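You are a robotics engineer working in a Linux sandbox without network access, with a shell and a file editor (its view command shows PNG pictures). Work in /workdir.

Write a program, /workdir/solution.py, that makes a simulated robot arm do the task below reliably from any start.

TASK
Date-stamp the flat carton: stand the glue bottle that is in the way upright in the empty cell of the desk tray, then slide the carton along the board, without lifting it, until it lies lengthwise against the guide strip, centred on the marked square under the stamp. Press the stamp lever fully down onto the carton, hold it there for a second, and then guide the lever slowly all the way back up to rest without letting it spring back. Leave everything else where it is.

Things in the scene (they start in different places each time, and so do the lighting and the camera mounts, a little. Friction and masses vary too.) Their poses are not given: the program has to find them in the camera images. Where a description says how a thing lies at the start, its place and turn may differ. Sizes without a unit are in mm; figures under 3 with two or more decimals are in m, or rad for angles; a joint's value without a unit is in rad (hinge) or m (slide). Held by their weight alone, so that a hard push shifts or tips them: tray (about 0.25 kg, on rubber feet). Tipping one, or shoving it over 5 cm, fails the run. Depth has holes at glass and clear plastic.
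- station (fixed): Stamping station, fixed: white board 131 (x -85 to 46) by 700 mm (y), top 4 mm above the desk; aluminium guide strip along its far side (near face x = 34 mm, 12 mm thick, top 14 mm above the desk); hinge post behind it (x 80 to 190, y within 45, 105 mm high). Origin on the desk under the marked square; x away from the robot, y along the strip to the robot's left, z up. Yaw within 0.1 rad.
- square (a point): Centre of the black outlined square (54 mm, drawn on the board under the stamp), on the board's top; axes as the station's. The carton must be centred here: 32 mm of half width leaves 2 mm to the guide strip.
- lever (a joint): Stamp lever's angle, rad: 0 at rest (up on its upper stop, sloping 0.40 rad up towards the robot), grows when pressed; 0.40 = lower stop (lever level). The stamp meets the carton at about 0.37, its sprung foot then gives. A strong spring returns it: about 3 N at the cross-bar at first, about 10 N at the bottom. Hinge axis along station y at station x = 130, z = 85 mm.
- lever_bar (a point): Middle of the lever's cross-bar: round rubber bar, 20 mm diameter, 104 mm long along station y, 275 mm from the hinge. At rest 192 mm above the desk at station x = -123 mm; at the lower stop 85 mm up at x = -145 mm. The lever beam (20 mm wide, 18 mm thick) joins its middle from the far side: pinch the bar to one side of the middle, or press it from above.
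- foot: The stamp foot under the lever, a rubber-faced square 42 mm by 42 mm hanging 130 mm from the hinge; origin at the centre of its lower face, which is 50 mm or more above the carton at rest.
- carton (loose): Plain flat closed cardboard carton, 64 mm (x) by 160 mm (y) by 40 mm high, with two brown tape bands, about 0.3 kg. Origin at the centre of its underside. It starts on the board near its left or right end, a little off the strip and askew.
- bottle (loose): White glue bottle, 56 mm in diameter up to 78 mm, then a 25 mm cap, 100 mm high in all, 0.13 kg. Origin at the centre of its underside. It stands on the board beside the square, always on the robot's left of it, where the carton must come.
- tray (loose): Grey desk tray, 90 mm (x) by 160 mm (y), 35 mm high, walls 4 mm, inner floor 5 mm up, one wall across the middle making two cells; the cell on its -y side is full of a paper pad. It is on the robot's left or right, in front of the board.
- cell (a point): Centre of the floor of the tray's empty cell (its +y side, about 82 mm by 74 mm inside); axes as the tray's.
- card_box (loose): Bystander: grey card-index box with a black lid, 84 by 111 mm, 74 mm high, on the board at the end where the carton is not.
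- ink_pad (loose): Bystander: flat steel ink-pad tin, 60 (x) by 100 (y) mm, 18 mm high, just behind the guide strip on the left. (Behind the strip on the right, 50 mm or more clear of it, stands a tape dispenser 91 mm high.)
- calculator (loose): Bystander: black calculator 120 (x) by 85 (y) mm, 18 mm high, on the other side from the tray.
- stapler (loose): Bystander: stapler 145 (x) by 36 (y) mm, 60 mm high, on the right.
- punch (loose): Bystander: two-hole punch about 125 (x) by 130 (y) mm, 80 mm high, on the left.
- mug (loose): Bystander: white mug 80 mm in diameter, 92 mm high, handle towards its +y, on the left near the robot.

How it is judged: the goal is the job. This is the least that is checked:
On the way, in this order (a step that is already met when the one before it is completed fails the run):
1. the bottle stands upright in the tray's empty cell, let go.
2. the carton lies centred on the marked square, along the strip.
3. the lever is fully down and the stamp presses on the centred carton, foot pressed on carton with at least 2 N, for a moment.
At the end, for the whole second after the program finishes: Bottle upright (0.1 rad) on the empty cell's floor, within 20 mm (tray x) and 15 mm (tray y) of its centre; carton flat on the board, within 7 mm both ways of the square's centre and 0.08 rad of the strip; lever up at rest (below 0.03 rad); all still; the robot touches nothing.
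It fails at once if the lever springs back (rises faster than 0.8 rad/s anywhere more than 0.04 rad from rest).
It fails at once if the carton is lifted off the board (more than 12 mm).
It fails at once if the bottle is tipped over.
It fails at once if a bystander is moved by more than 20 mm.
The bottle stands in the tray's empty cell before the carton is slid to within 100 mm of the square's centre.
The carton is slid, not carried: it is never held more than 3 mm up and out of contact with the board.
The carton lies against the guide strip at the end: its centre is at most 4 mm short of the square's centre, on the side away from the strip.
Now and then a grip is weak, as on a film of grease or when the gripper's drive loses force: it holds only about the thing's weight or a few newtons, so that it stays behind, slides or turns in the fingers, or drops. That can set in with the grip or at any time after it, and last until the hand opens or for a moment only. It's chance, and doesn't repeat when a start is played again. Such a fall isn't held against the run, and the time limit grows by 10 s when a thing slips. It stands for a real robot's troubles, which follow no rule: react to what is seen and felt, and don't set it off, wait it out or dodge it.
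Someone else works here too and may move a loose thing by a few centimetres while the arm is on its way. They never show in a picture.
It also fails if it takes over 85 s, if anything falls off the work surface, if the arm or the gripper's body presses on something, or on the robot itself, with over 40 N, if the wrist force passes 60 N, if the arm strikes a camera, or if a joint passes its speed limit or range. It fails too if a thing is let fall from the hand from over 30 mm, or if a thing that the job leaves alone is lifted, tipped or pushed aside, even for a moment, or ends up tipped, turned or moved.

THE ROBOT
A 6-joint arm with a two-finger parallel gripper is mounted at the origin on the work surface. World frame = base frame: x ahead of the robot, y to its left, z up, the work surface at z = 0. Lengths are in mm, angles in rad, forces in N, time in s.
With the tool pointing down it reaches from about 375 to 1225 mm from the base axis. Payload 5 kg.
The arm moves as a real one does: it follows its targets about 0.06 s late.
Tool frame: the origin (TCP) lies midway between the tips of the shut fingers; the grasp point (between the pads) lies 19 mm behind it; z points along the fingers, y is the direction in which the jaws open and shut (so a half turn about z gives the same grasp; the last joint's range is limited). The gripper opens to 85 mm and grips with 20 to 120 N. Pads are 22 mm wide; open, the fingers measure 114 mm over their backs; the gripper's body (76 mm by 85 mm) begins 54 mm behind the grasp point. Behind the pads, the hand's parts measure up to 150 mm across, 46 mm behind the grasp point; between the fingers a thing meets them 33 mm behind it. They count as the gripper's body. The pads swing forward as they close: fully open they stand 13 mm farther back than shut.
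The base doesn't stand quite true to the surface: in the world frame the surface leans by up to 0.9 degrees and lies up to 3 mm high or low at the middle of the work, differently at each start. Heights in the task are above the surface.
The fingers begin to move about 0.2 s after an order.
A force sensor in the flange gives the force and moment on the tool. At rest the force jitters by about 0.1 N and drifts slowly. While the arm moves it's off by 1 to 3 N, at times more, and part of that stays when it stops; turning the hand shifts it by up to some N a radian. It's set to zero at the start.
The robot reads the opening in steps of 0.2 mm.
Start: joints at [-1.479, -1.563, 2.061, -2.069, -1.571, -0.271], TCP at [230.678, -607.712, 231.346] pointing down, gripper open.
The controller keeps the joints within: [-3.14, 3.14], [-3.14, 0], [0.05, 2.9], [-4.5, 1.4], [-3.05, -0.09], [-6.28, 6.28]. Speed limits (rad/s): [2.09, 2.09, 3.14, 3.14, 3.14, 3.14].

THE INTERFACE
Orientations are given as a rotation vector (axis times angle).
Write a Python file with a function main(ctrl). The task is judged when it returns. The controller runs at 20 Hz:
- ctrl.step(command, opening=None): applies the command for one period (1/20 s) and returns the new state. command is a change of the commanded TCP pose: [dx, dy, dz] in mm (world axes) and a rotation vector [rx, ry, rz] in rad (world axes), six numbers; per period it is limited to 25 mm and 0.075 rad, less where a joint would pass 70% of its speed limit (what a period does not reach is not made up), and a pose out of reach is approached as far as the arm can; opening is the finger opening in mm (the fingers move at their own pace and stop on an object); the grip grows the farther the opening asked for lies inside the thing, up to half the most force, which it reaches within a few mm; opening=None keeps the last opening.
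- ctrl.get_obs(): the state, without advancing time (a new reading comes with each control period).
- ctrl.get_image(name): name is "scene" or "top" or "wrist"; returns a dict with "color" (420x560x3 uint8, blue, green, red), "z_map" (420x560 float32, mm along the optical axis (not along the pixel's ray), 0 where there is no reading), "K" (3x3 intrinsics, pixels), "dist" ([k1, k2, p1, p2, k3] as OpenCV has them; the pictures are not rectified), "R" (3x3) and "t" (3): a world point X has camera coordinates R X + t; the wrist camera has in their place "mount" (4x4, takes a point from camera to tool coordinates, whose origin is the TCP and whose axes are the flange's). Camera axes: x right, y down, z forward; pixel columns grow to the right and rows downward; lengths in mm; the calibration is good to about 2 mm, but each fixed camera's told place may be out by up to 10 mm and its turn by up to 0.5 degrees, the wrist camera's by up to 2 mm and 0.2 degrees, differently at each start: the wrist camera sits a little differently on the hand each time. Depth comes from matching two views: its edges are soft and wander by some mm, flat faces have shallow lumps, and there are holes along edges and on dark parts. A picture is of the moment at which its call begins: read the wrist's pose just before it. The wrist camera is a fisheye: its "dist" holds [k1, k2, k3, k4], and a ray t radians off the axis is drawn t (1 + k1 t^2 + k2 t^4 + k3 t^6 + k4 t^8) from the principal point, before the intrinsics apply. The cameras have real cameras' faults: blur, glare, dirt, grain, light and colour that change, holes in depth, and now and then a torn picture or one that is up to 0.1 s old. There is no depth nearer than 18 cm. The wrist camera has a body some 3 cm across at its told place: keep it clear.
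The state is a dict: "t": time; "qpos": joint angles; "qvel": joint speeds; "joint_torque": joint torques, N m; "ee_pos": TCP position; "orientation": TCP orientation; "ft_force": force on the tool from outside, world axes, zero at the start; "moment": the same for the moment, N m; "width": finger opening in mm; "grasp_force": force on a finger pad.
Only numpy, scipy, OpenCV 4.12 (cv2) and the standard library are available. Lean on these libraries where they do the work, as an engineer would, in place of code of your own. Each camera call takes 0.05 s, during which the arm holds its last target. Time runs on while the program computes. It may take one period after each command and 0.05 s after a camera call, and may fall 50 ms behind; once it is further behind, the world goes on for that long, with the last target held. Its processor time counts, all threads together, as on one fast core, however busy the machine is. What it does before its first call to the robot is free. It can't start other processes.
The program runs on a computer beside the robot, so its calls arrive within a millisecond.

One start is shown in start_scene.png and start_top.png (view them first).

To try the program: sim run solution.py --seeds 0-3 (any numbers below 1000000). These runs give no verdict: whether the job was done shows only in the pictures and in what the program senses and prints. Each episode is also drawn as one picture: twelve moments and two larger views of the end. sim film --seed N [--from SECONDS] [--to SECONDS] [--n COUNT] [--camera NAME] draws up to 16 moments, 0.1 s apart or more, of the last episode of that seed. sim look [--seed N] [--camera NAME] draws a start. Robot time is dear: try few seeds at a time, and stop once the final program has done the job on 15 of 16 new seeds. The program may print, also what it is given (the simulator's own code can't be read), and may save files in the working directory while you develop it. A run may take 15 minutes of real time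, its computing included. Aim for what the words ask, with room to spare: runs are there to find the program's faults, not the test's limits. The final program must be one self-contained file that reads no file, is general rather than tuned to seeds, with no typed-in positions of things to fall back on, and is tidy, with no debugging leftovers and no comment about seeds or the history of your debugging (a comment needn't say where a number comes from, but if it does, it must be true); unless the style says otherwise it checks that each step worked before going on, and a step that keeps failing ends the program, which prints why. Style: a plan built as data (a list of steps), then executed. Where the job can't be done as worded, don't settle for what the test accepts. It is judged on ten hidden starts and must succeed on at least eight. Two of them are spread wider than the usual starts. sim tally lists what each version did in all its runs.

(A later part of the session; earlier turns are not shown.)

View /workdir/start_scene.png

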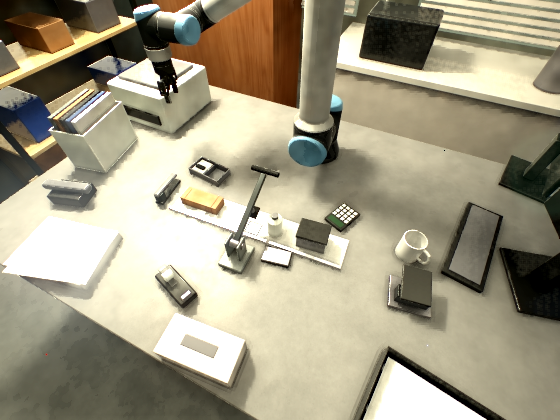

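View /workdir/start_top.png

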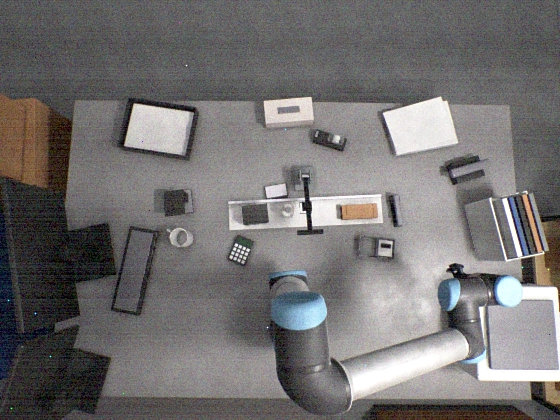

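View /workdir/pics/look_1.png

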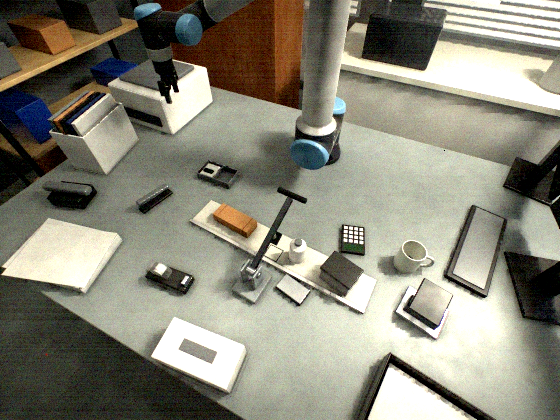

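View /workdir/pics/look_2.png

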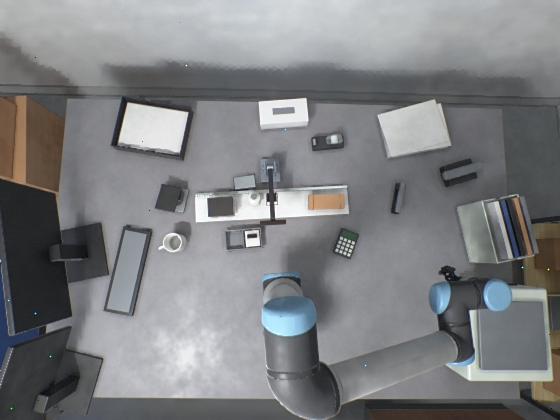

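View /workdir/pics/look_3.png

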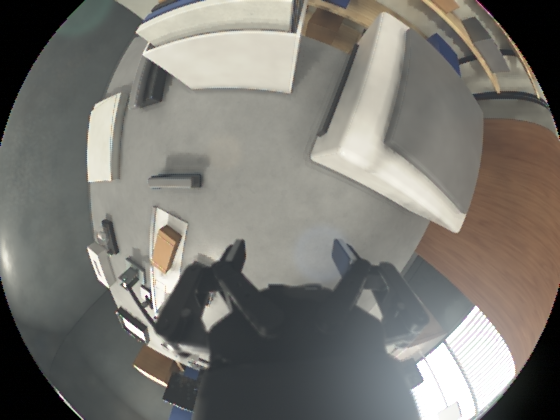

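```bash
cd /workdir; mkdir -p data; cat > cap0.py <<'E'
import numpy as np, pickle, time, os
def main(ctrl):
    o=ctrl.get_obs()
    d={'obs':o}
    for n in ['top','scene','wrist']:
        d[n]=[ctrl.get_image(n) for _ in range(3)]
    k=len(os.listdir('/workdir/data'))
    name='/workdir/data/s_%d_%d.pkl'%(k,int(d['top'][0]['color'].sum())%10000)
    pickle.dump(d,open(name,'wb'))
    print(name)
    np.set_printoptions(precision=4,suppress=True)
    print(o)
    for n in ['top','scene','wrist']:
        print(n,{k:v for k,v in d[n][0].items() if k not in('color','z_map')})
E
time sim run cap0.py --seeds 0-1; ls data pics
```

```text
seed 0: ran (1.75 s)
  peaks (forces smoothed over 0.04 s; joint_speed as a share of its limit): {'wrist_N': 0.03, 'joint_speed': 0.0}
  printed:
    /workdir/data/s_1_3659.pkl
    {'t': 0.0, 'qpos': array([-1.479 , -1.5633,  2.0612, -2.0688, -1.5708, -0.271 ]), 'qvel': array([ 0.0006, -0.0004, -0.0012, -0.0009, -0.0004, -0.0001]), 'joint_torque': array([ -0.2773, -41.6023, -41.6351,  -4.1336,   0.0022,   0.0033]), 'ee_pos': array([ 230.6696, -607.7009,  231.3363]), 'orientation': array([ 2.5857, -1.7842,  0.0001]), 'ft_force': array([0., 0., 0.]), 'moment': array([-0.0001, -0.0011,  0.0007]), 'grasp_force': 0.0, 'width': 85.32000000000001}
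    top {'K': array([[342.9737,   0.    , 283.7088],
           [  0.    , 342.5712, 212.5975],
           [  0.    ,   0.    ,   1.    ]]), 'dist': array([-0.0529,  0.0582,  0.0001,  0.0002, -0.0191]), 'R': array([[ 0.0082, -0.9999, -0.0085],
           [-0.9939, -0.0072, -0.1105],
           [ 0.1104,  0.0093, -0.9938]]), 't': array([  22.592 ,  512.7864, 1527.1968])}
    scene {'K': array([[286.9611,   0.    , 279.5   ],
           [  0.    , 286.9611, 209.5   ],
           [  0.    ,   0.    ,   1.    ]]), 'dist': array([-0.0058,  0.0002,  0.    ,  0.    ,  0.    ]), 'R': array([[-0.4337,  0.9009,  0.0177],
           [ 0.6966,  0.3477, -0.6276],
           [-0.5715, -0.2599, -0.7783]]), 't': array([ 189.9643, -267.2833, 1378.7748])}
    wrist {'K': array([[156.59  ,   0.    , 279.9317],
           [  0.    , 156.59  , 210.6842],
           [  0.    ,   0.    ,   1.    ]]), 'dist': array([ 0.0711, -0.028 ,  0.0031, -0.0004]), 'mount': array([[   0.0001,   -0.955 ,   -0.2967,   75.123 ],
           [   1.    ,    0.0001,   -0.0002,   -8.9709],
           [   0.0002,   -0.2967,    0.955 , -142.5227],
           [   0.    ,    0.    ,    0.    ,    1.    ]])}
seed 1: ran (1.75 s)
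  peaks (forces smoothed over 0.04 s; joint_speed as a share of its limit): {'wrist_N': 0.04, 'joint_speed': 0.0}
  printed:
    /workdir/data/s_0_4369.pkl
    {'t': 0.0, 'qpos': array([-1.479 , -1.5633,  2.0612, -2.0688, -1.5708, -0.271 ]), 'qvel': array([-0.0003,  0.    ,  0.0001, -0.0011,  0.0023,  0.0012]), 'joint_torque': array([  0.5366, -42.2095, -41.4485,  -4.1155,   0.037 ,   0.0072]), 'ee_pos': array([ 230.6803, -607.7128,  231.3419]), 'orientation': array([ 2.5857, -1.7842,  0.0001]), 'ft_force': array([0., 0., 0.]), 'moment': array([0.013 , 0.0086, 0.0049]), 'grasp_force': 0.0, 'width': 85.32000000000001}
    top {'K': array([[342.9737,   0.    , 283.7088],
           [  0.    , 342.5712, 212.5975],
           [  0.    ,   0.    ,   1.    ]]), 'dist': array([-0.0529,  0.0582,  0.0001,  0.0002, -0.0191]), 'R': array([[ 0.0146, -0.9997,  0.0179],
           [-0.9947, -0.0164, -0.1019],
           [ 0.1021, -0.0163, -0.9946]]), 't': array([  15.6858,  511.2148, 1508.8154])}
    scene {'K': array([[286.9611,   0.    , 279.5   ],
           [  0.    , 286.9611, 209.5   ],
           [  0.    ,   0.    ,   1.    ]]), 'dist': array([-0.0058,  0.0002,  0.    ,  0.    ,  0.    ]), 'R': array([[-0.4699,  0.8827, -0.0063],
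           [ 0.6969,  0.3666, -0.6164],
           [-0.5418, -0.294 , -0.7874]]), 't': array([ 226.657 , -301.1396, 1360.2141])}
    wrist {'K': array([[156.59  ,   0.    , 279.9317],
           [  0.    , 156.59  , 210.6842],
           [  0.    ,   0.    ,   1.    ]]), 'dist': array([ 0.0711, -0.028 ,  0.0031, -0.0004]), 'mount': array([[   0.0001,   -0.955 ,   -0.2967,   75.1231],
           [   1.    ,    0.0001,   -0.0002,   -8.9711],
           [   0.0002,   -0.2967,    0.955 , -142.5236],
           [   0.    ,    0.    ,    0.    ,    1.    ]])}
2 run
data:
s_0_4369.pkl
s_1_3659.pkl

pics:
look_1.png
look_2.png
look_3.png

real	0m4.409s
user	0m0.019s
sys	0m0.008s
```

```bash
cd /workdir; cat > dv.py <<'E'
import numpy as np, cv2, pickle
from scipy.spatial.transform import Rotation as Rot
def cloud(im,obs=None):
    h,w=im['z_map'].shape
    u,v=np.meshgrid(np.arange(w),np.arange(h)); p=np.stack([u,v],-1).reshape(-1,1,2).astype(np.float64)
    if 'mount' in im:
        n=cv2.fisheye.undistortPoints(p,im['K'],im['dist']).reshape(h,w,2)
        Rt=Rot.from_rotvec(obs['orientation']).as_matrix()
        R=Rt@im['mount'][:3,:3]; c=Rt@im['mount'][:3,3]+obs['ee_pos']
    else:
        n=cv2.undistortPoints(p,im['K'],im['dist']).reshape(h,w,2)
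        R=im['R'].T; c=-R@im['t']
    r=np.dstack([n,np.ones((h,w))])
    P=(r*im['z_map'][...,None])@R.T+c
    P[im['z_map']<=0]=np.nan
    return P
def hm(z,lo=-10,hi=110):
    c=cv2.applyColorMap(np.clip((np.nan_to_num(z)-lo)/(hi-lo)*255,0,255).astype(np.uint8),cv2.COLORMAP_TURBO); c[np.isnan(z)]=0
    return c
E
python3 -c "
from dv import *
d=pickle.load(open('data/s_1_3659.pkl','rb'))
rows=[]
for n,sl in [('top',np.s_[130:290,150:440]),('scene',np.s_[150:310,140:430])]:
    im=d[n][0];P=cloud(im)
    rows.append(cv2.resize(np.hstack([im['color'][sl],hm(P[...,2])[sl]]),None,fx=3,fy=3,interpolation=cv2.INTER_NEAREST))
cv2.imwrite('a.png',np.vstack(rows))
im=d['wrist'][0];P=cloud(im,d['obs'])
cv2.imwrite('b.png',np.hstack([im['color'],hm(P[...,2])]))
P=cloud(d['top'][0]);print(P[200,280],P[170,300],P[240,300])
"
```

View /workdir/a.png

View /workdir/b.png

```text
[554.06152341  41.67622338 137.80249067] [714.02416643 -47.32871408  14.19383864] [389.35759754 -48.11231415  17.89819946]
```

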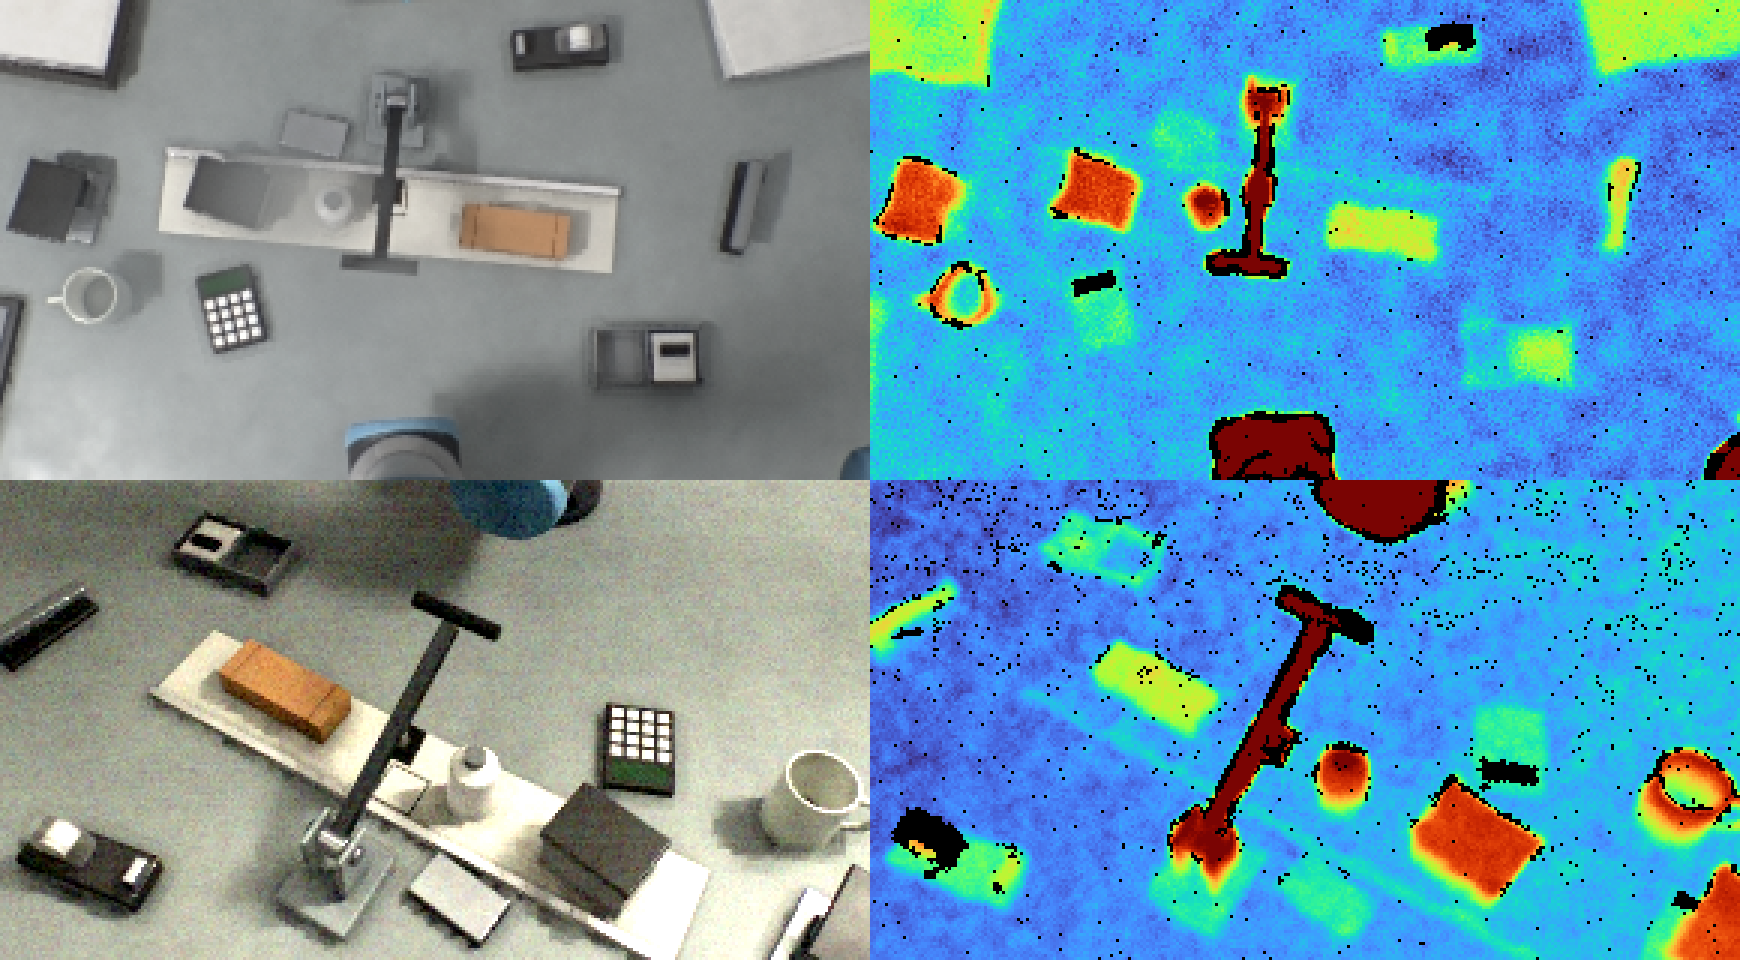

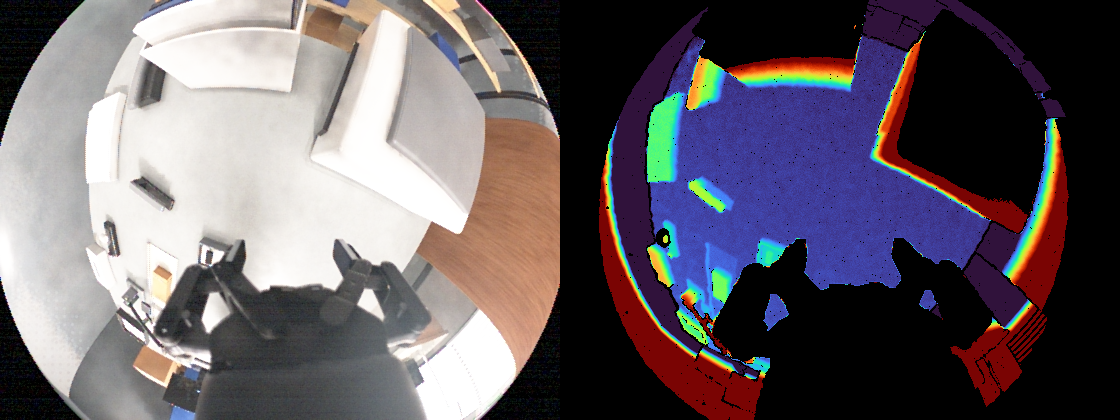

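```bash
cd /workdir; for s in $(seq 2 21); do sim look --seed $s --camera top >/dev/null; done; python3 -c "
import cv2,numpy as np
ims=[cv2.resize(cv2.imread('pics/look_%d.png'%i)[120:290,140:430],None,fx=1.6,fy=1.6) for i in range(4,24)]
cv2.imwrite('a.png',np.vstack([np.hstack(ims[i:i+4]) for i in range(0,20,4)]))
from scipy.spatial.transform import Rotation as Rot
q=[-1.479 , -1.5633,  2.0612, -2.0688, -1.5708, -0.271 ]
d=[180.7,0,0,174.15,119.85,116.55];a=[0,-612.7,-571.55,0,0,0];al=[np.pi/2,0,0,np.pi/2,-np.pi/2,0]
T=np.diag([-1.,-1,1,1])
for i in range(6):
    c,s,ca,sa=np.cos(q[i]),np.sin(q[i]),np.cos(al[i]),np.sin(al[i])
    T=T@np.array([[c,-s*ca,s*sa,a[i]*c],[s,c*ca,-c*sa,a[i]*s],[0,sa,ca,d[i]],[0,0,0,1]])
print(T.round(3)); print(Rot.from_rotvec([ 2.5857, -1.7842,  0.0001]).as_matrix().round(3))
"
```

View /workdir/a.png

```text
[[-9.35000e-01 -3.55000e-01  0.00000e+00  2.30856e+02]
 [-3.55000e-01  9.35000e-01 -0.00000e+00 -6.08010e+02]
 [ 0.00000e+00 -0.00000e+00 -1.00000e+00  4.03883e+02]
 [ 0.00000e+00  0.00000e+00  0.00000e+00  1.00000e+00]]
[[ 0.355 -0.935  0.   ]
 [-0.935 -0.355 -0.   ]
 [ 0.     0.    -1.   ]]
```

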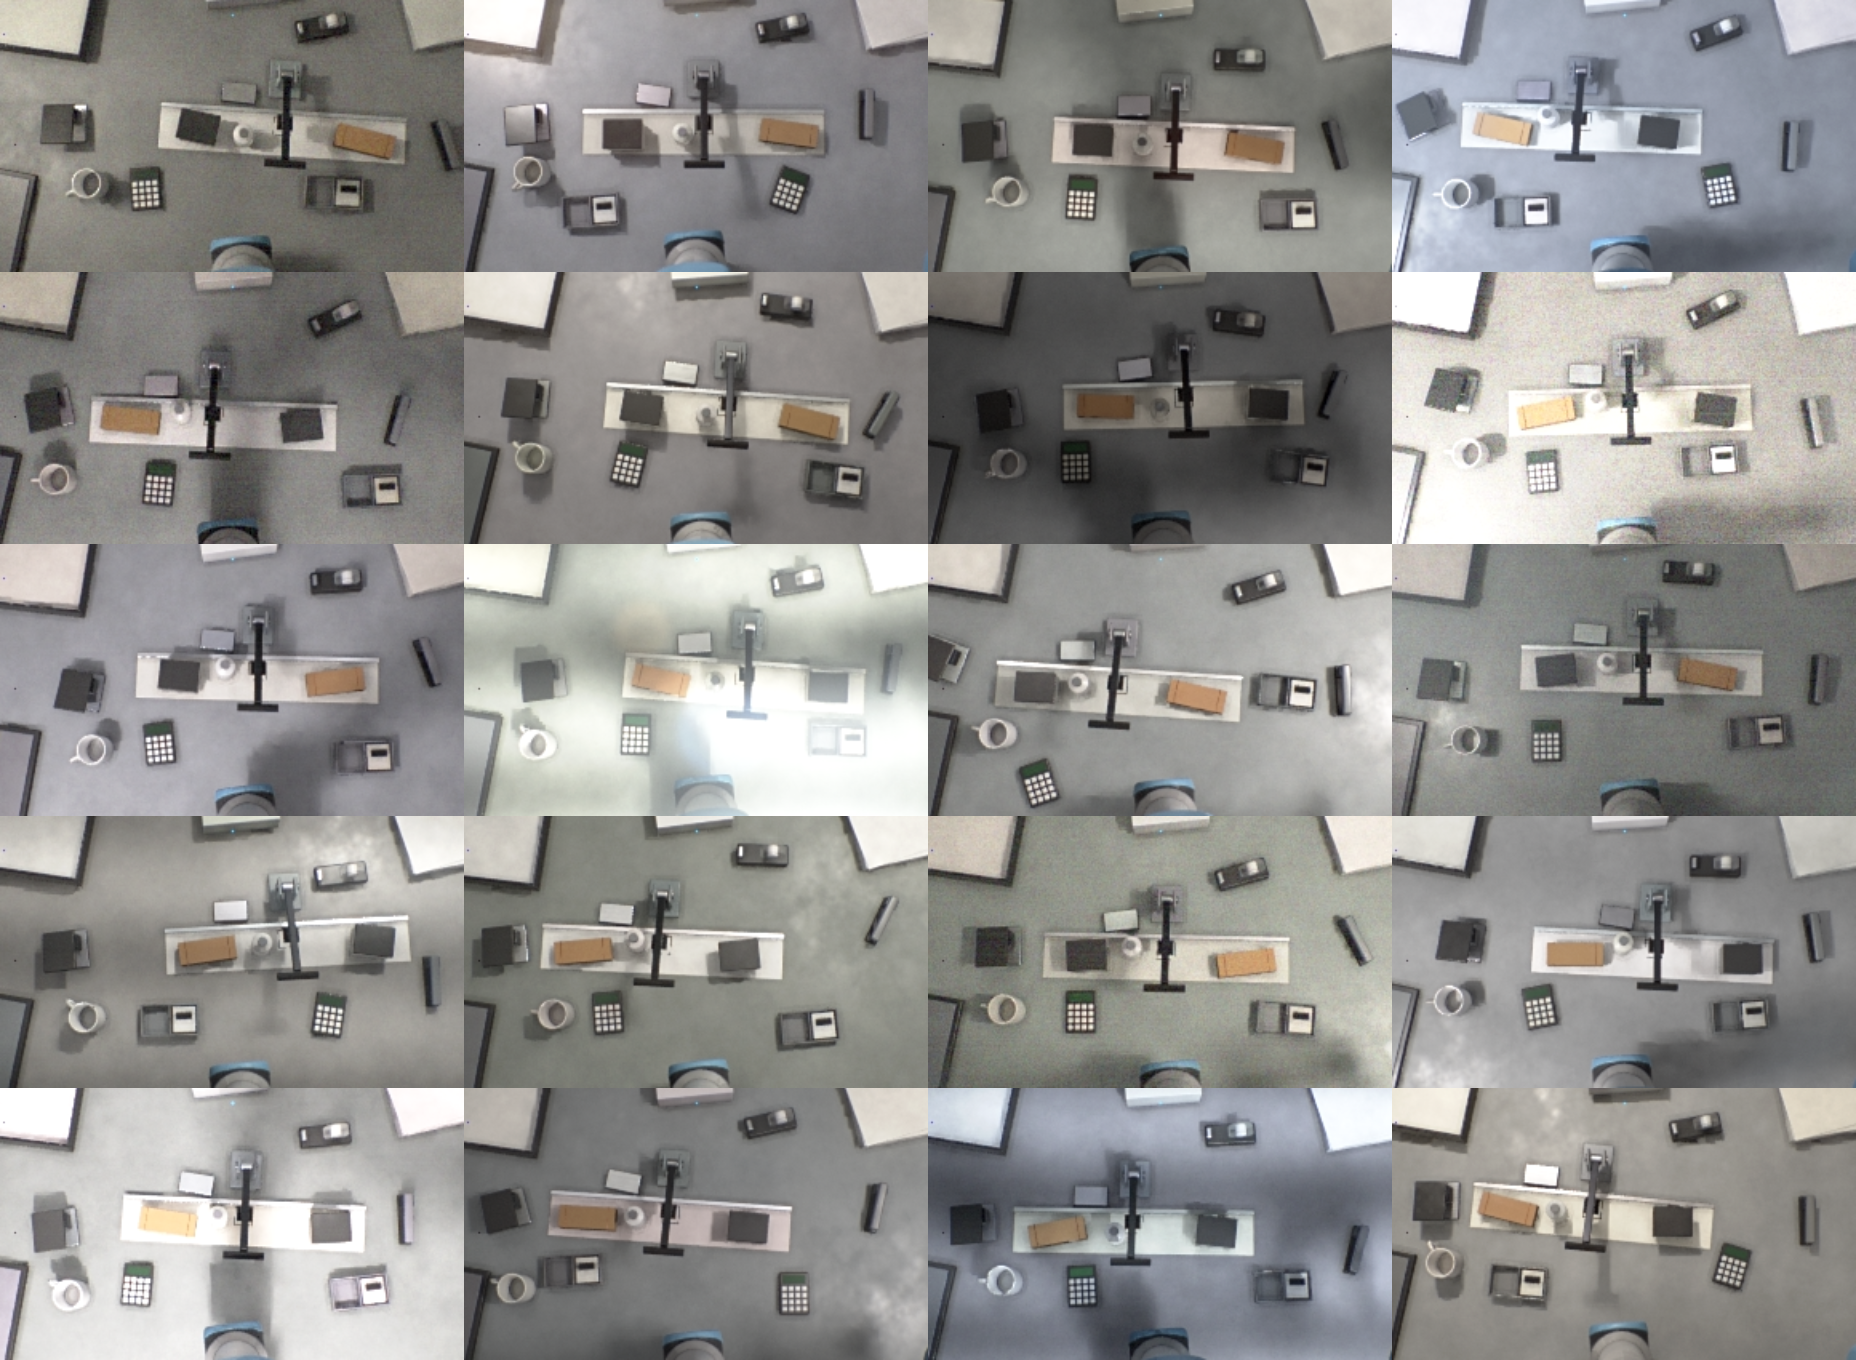

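```bash
cd /workdir; cat > cap1.py <<'E'
import numpy as np, pickle, time, os
from scipy.spatial.transform import Rotation as Rot
def down(yaw): return Rot.from_euler('z',yaw)*Rot.from_euler('x',np.pi)
def main(ctrl):
    o=ctrl.get_obs()
    shots=[('top',o,ctrl.get_image('top')),('scene',o,ctrl.get_image('scene'))]
    log=[]
    def move(p,yaw):
        o=ctrl.get_obs(); p0=o['ee_pos']; r=(down(yaw)*Rot.from_rotvec(o['orientation']).inv()).as_rotvec()
        d=np.array(p)-p0
        n=int(max(np.linalg.norm(d)/20,np.linalg.norm(r)/0.065,5)*1.57)+1
        s=np.diff(0.5-0.5*np.cos(np.linspace(0,np.pi,n+1)))
        for k in list(s)+[0]*5: log.append(ctrl.step(np.r_[d*k,r*k]))
        print(log[-1]['t'],log[-1]['ee_pos']-p,log[-1]['qpos'].round(2),log[-1]['ft_force'].round(1))
    for p,yaw in [((400,-450,270),-0.6),((460,-100,250),0),((560,130,240),np.pi/2),((390,230,150+90),np.pi/2)]:
        move(p,yaw)
        for i in range(2):
            o=ctrl.get_obs(); shots.append(('wrist',o,ctrl.get_image('wrist')))
    name='/workdir/data/c1_%d.pkl'%(int(shots[0][2]['color'].sum())%10000)
    pickle.dump((shots,log),open(name,'wb')); print(name)
E
time sim run cap1.py --seeds 9-12
```

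```text
seed 9: ran (7.85 s)
  peaks (forces smoothed over 0.04 s; joint_speed as a share of its limit): {'wrist_N': 2.23, 'joint_speed': 0.31}
  printed:
    1.3 [0.04974675 0.04920201 0.00810587] [-1.14 -1.68  2.09 -1.99 -1.57 -0.54] [-0.3  2.  -0.2]
    3.05 [-0.01040803  0.01405391  0.00263137] [-0.59 -1.92  2.31 -1.96 -1.57 -0.59] [-1.1  3.6 -0.2]
    5.3 [ 0.00737296 -0.00524865  0.00752069] [-0.08 -1.7   2.17 -2.04 -1.57 -1.65] [-6.4  2.9 -0.4]
    6.45 [-0.04623581  0.03292066  0.01760362] [ 0.14 -1.95  2.35 -1.97 -1.57 -1.43] [-6.   2.5 -0.6]
    /workdir/data/c1_5111.pkl
seed 10: ran (7.85 s)
  peaks (forces smoothed over 0.04 s; joint_speed as a share of its limit): {'wrist_N': 2.22, 'joint_speed': 0.31}
  printed:
    1.3 [0.04166316 0.05443078 0.00669478] [-1.14 -1.68  2.09 -1.99 -1.57 -0.54] [ 0.4 -1.5 -0.2]
    3.05 [-0.00338215  0.03001506 -0.00772346] [-0.59 -1.92  2.31 -1.96 -1.57 -0.59] [ 0.9 -2.8 -0. ]
    5.3 [-0.00093081  0.00717463 -0.00093712] [-0.08 -1.7   2.17 -2.04 -1.57 -1.65] [ 4.3 -2.3  0. ]
    6.45 [-0.03050379  0.04304874  0.03827919] [ 0.14 -1.95  2.35 -1.97 -1.57 -1.43] [ 4.6 -1.6  0.1]
    /workdir/data/c1_5086.pkl
seed 11: ran (7.85 s)
  peaks (forces smoothed over 0.04 s; joint_speed as a share of its limit): {'wrist_N': 2.22, 'joint_speed': 0.31}
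  printed:
    1.3 [ 0.04554099  0.04584223 -0.00450994] [-1.14 -1.68  2.09 -1.99 -1.57 -0.54] [1.4 0.5 0.1]
    3.05 [-0.00581807  0.03226462  0.00295434] [-0.59 -1.92  2.31 -1.96 -1.57 -0.59] [2.7 0.9 0.5]
    5.3 [-0.0140113   0.01900942 -0.00589561] [-0.08 -1.7   2.17 -2.04 -1.57 -1.65] [1.4 4.2 0.2]
    6.45 [-0.04274062  0.03154274  0.01986945] [ 0.14 -1.95  2.35 -1.97 -1.57 -1.43] [1.6 4.2 0.6]
    /workdir/data/c1_3776.pkl
seed 12: ran (7.85 s)
  peaks (forces smoothed over 0.04 s; joint_speed as a share of its limit): {'wrist_N': 2.22, 'joint_speed': 0.31}
  printed:
    1.3 [0.03571142 0.04798788 0.01263732] [-1.14 -1.68  2.09 -1.99 -1.57 -0.54] [-0.5 -0.6  0.1]
    3.05 [-0.00579219  0.02364833  0.00916941] [-0.59 -1.92  2.31 -1.96 -1.57 -0.59] [ 1.4 -1.6 -0.1]
    5.3 [ 0.0047837  -0.00499208  0.01063294] [-0.08 -1.7   2.17 -2.04 -1.57 -1.65] [ 2.9 -0.   0. ]
    6.45 [-0.02076754  0.03210597  0.04105293] [ 0.14 -1.95  2.35 -1.97 -1.57 -1.43] [ 3.6 -0.2 -0.2]
    /workdir/data/c1_6393.pkl
seed 9 drawn, picture: /workdir/pics/film_6_9.png
seed 10 drawn, picture: /workdir/pics/film_6_10.png
seed 11 drawn, picture: /workdir/pics/film_6_11.png
seed 12 drawn, picture: /workdir/pics/film_6_12.png
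4 run

real	0m13.125s
user	0m0.016s
sys	0m0.012s
```

```bash
cd /workdir; python3 -c "
from dv import *
for nm,out in [('5111','a'),('3776','b')]:
  shots,log=pickle.load(open('data/c1_%s.pkl'%nm,'rb'))
  rows=[]
  for i in (4,6):
    _,o,im=shots[i];P=cloud(im,o)
    rows.append(cv2.resize(np.hstack([im['color'],hm(P[...,2],-10,110)]),None,fx=1.7,fy=1.7,interpolation=cv2.INTER_CUBIC))
  cv2.imwrite(out+'.png',np.vstack(rows))
"
```

View /workdir/a.png

View /workdir/b.png

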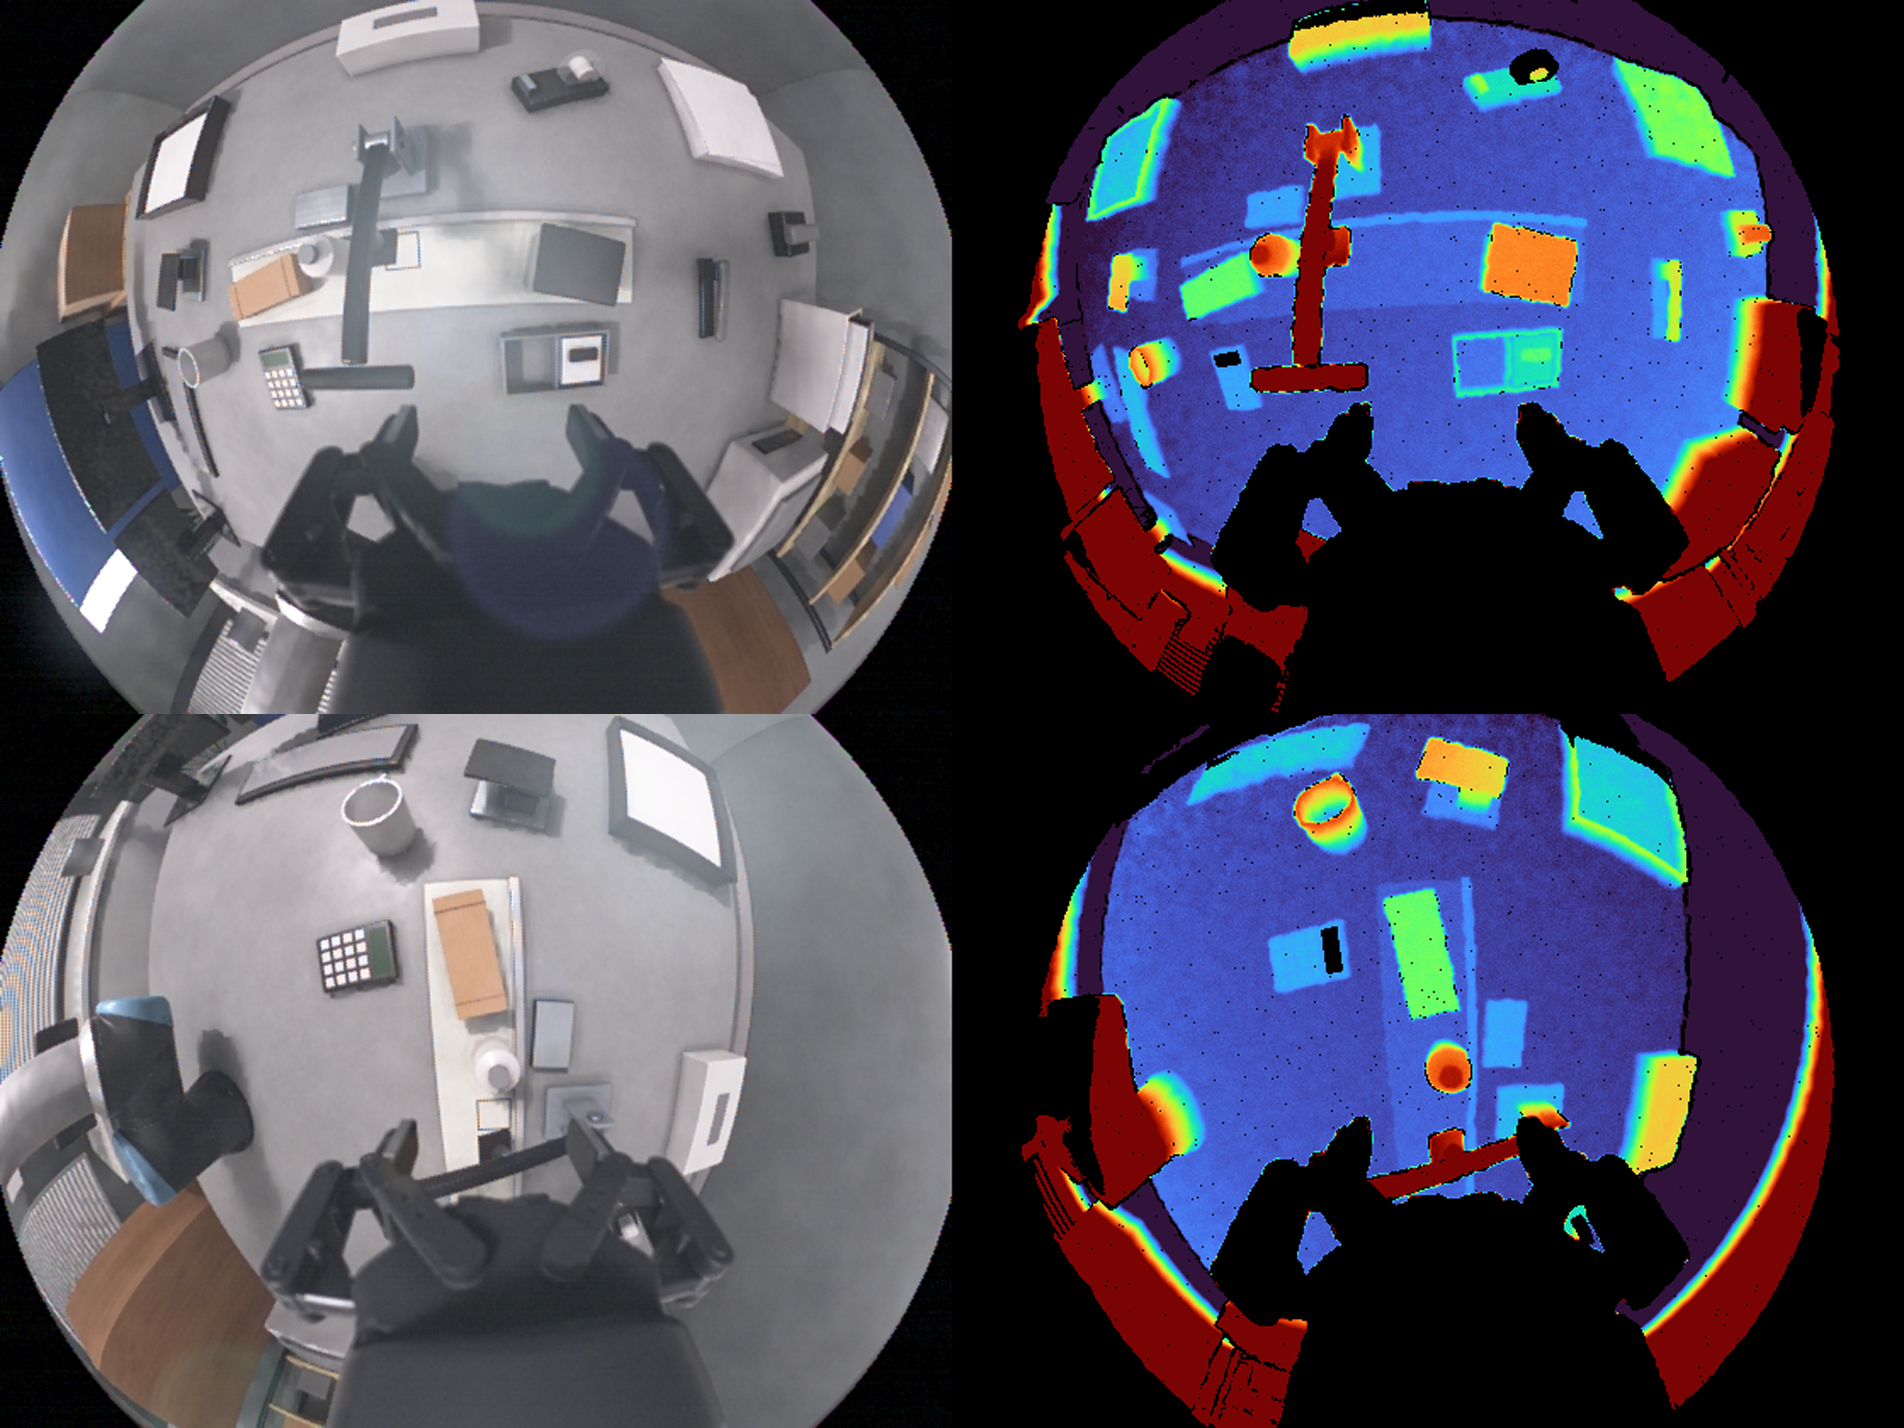

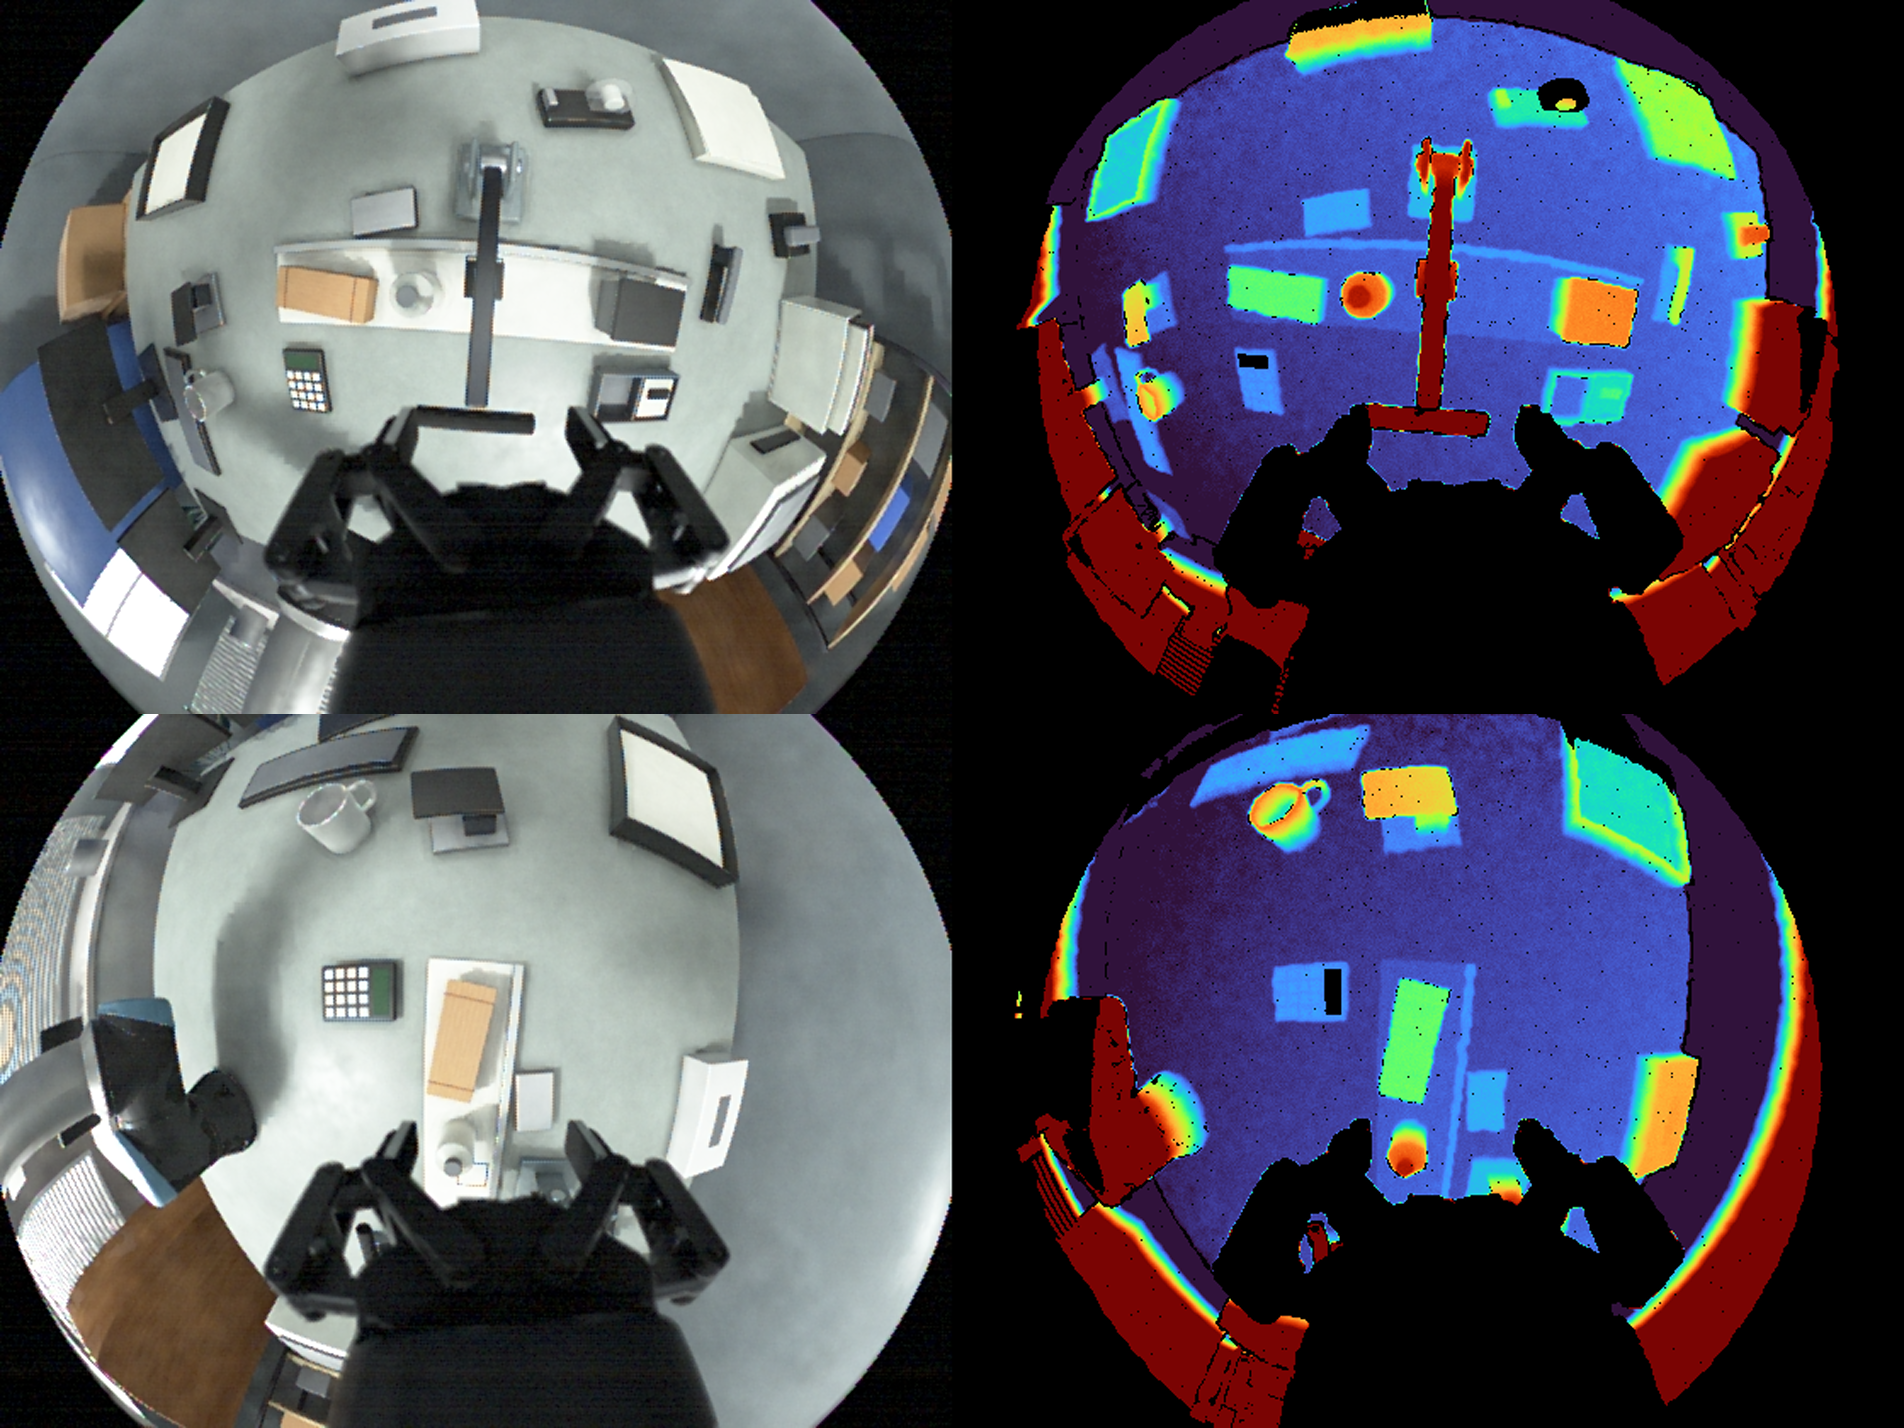

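```bash
cd /workdir; cat >> dv.py <<'E'
def level(P):
    Q=P.reshape(-1,3); Q=Q[np.isfinite(Q[:,0])]
    S=Q[(Q[:,0]>250)&(Q[:,0]<900)&(abs(Q[:,1])<550)&(abs(Q[:,2])<30)]
    A=np.c_[S[:,:2],np.ones(len(S))]; w=np.ones(len(S),bool)
    for t in (10,5,3,2,1.5,1.5):
        c=np.linalg.lstsq(A[w],S[w,2],rcond=None)[0]; r=S[:,2]-A@c; w=abs(r)<t
    Q=Q.copy(); Q[:,2]-=np.c_[Q[:,:2],np.ones(len(Q))]@c
    return Q,c,r[w].std()
def scat(a,b,v,ar,br,s,lo=-10,hi=110):
    img=np.zeros((int((br[1]-br[0])*s),int((ar[1]-ar[0])*s),3),np.uint8)
    col=hm(v[:,None],lo,hi)[:,0]
    for i in np.argsort(v):
        if ar[0]<a[i]<ar[1] and br[0]<b[i]<br[1]: cv2.circle(img,(int((a[i]-ar[0])*s),int((br[1]-b[i])*s)),2,col[i].tolist(),-1)
    return img
E
python3 -c "
from dv import *
shots,log=pickle.load(open('data/c1_5111.pkl','rb'))
rows=[]
for i in range(2,10):
    _,o,im=shots[i];Q,c,sd=level(cloud(im,o)); print(c[:2]*1000,c@[550,0,1],sd)
for i in (4,6):
    _,o,im=shots[i];Q,c,sd=level(cloud(im,o))
    rows.append(scat(-Q[:,1],Q[:,0],Q[:,2],(-400,400),(380,800),2.2,-5,110))
cv2.imwrite('a.png',np.vstack(rows))
"
```

View /workdir/a.png

```text
[ -9.0643215  -10.11145868] -2.1081488647338626 0.7278545974983859
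[ -9.24539326 -10.13716748] -2.1368115881574803 0.7300985144130295
[-6.67820473 -8.74466825] -0.3083453163952208 0.7333741294321758
[-6.72151531 -8.69849426] -0.3178609873793463 0.7312987179523139
[-7.29768807 -5.0228289 ] -0.25425355482224044 0.7249247469209832
[-7.5014532  -5.02512995] -0.3069652636872009 0.7199626422281774
[-7.04848214 -4.66185343] 0.03947574002829901 0.7060314225526891
[-7.09255066 -4.68748605] 0.027000629487576422 0.7101806747087315
```

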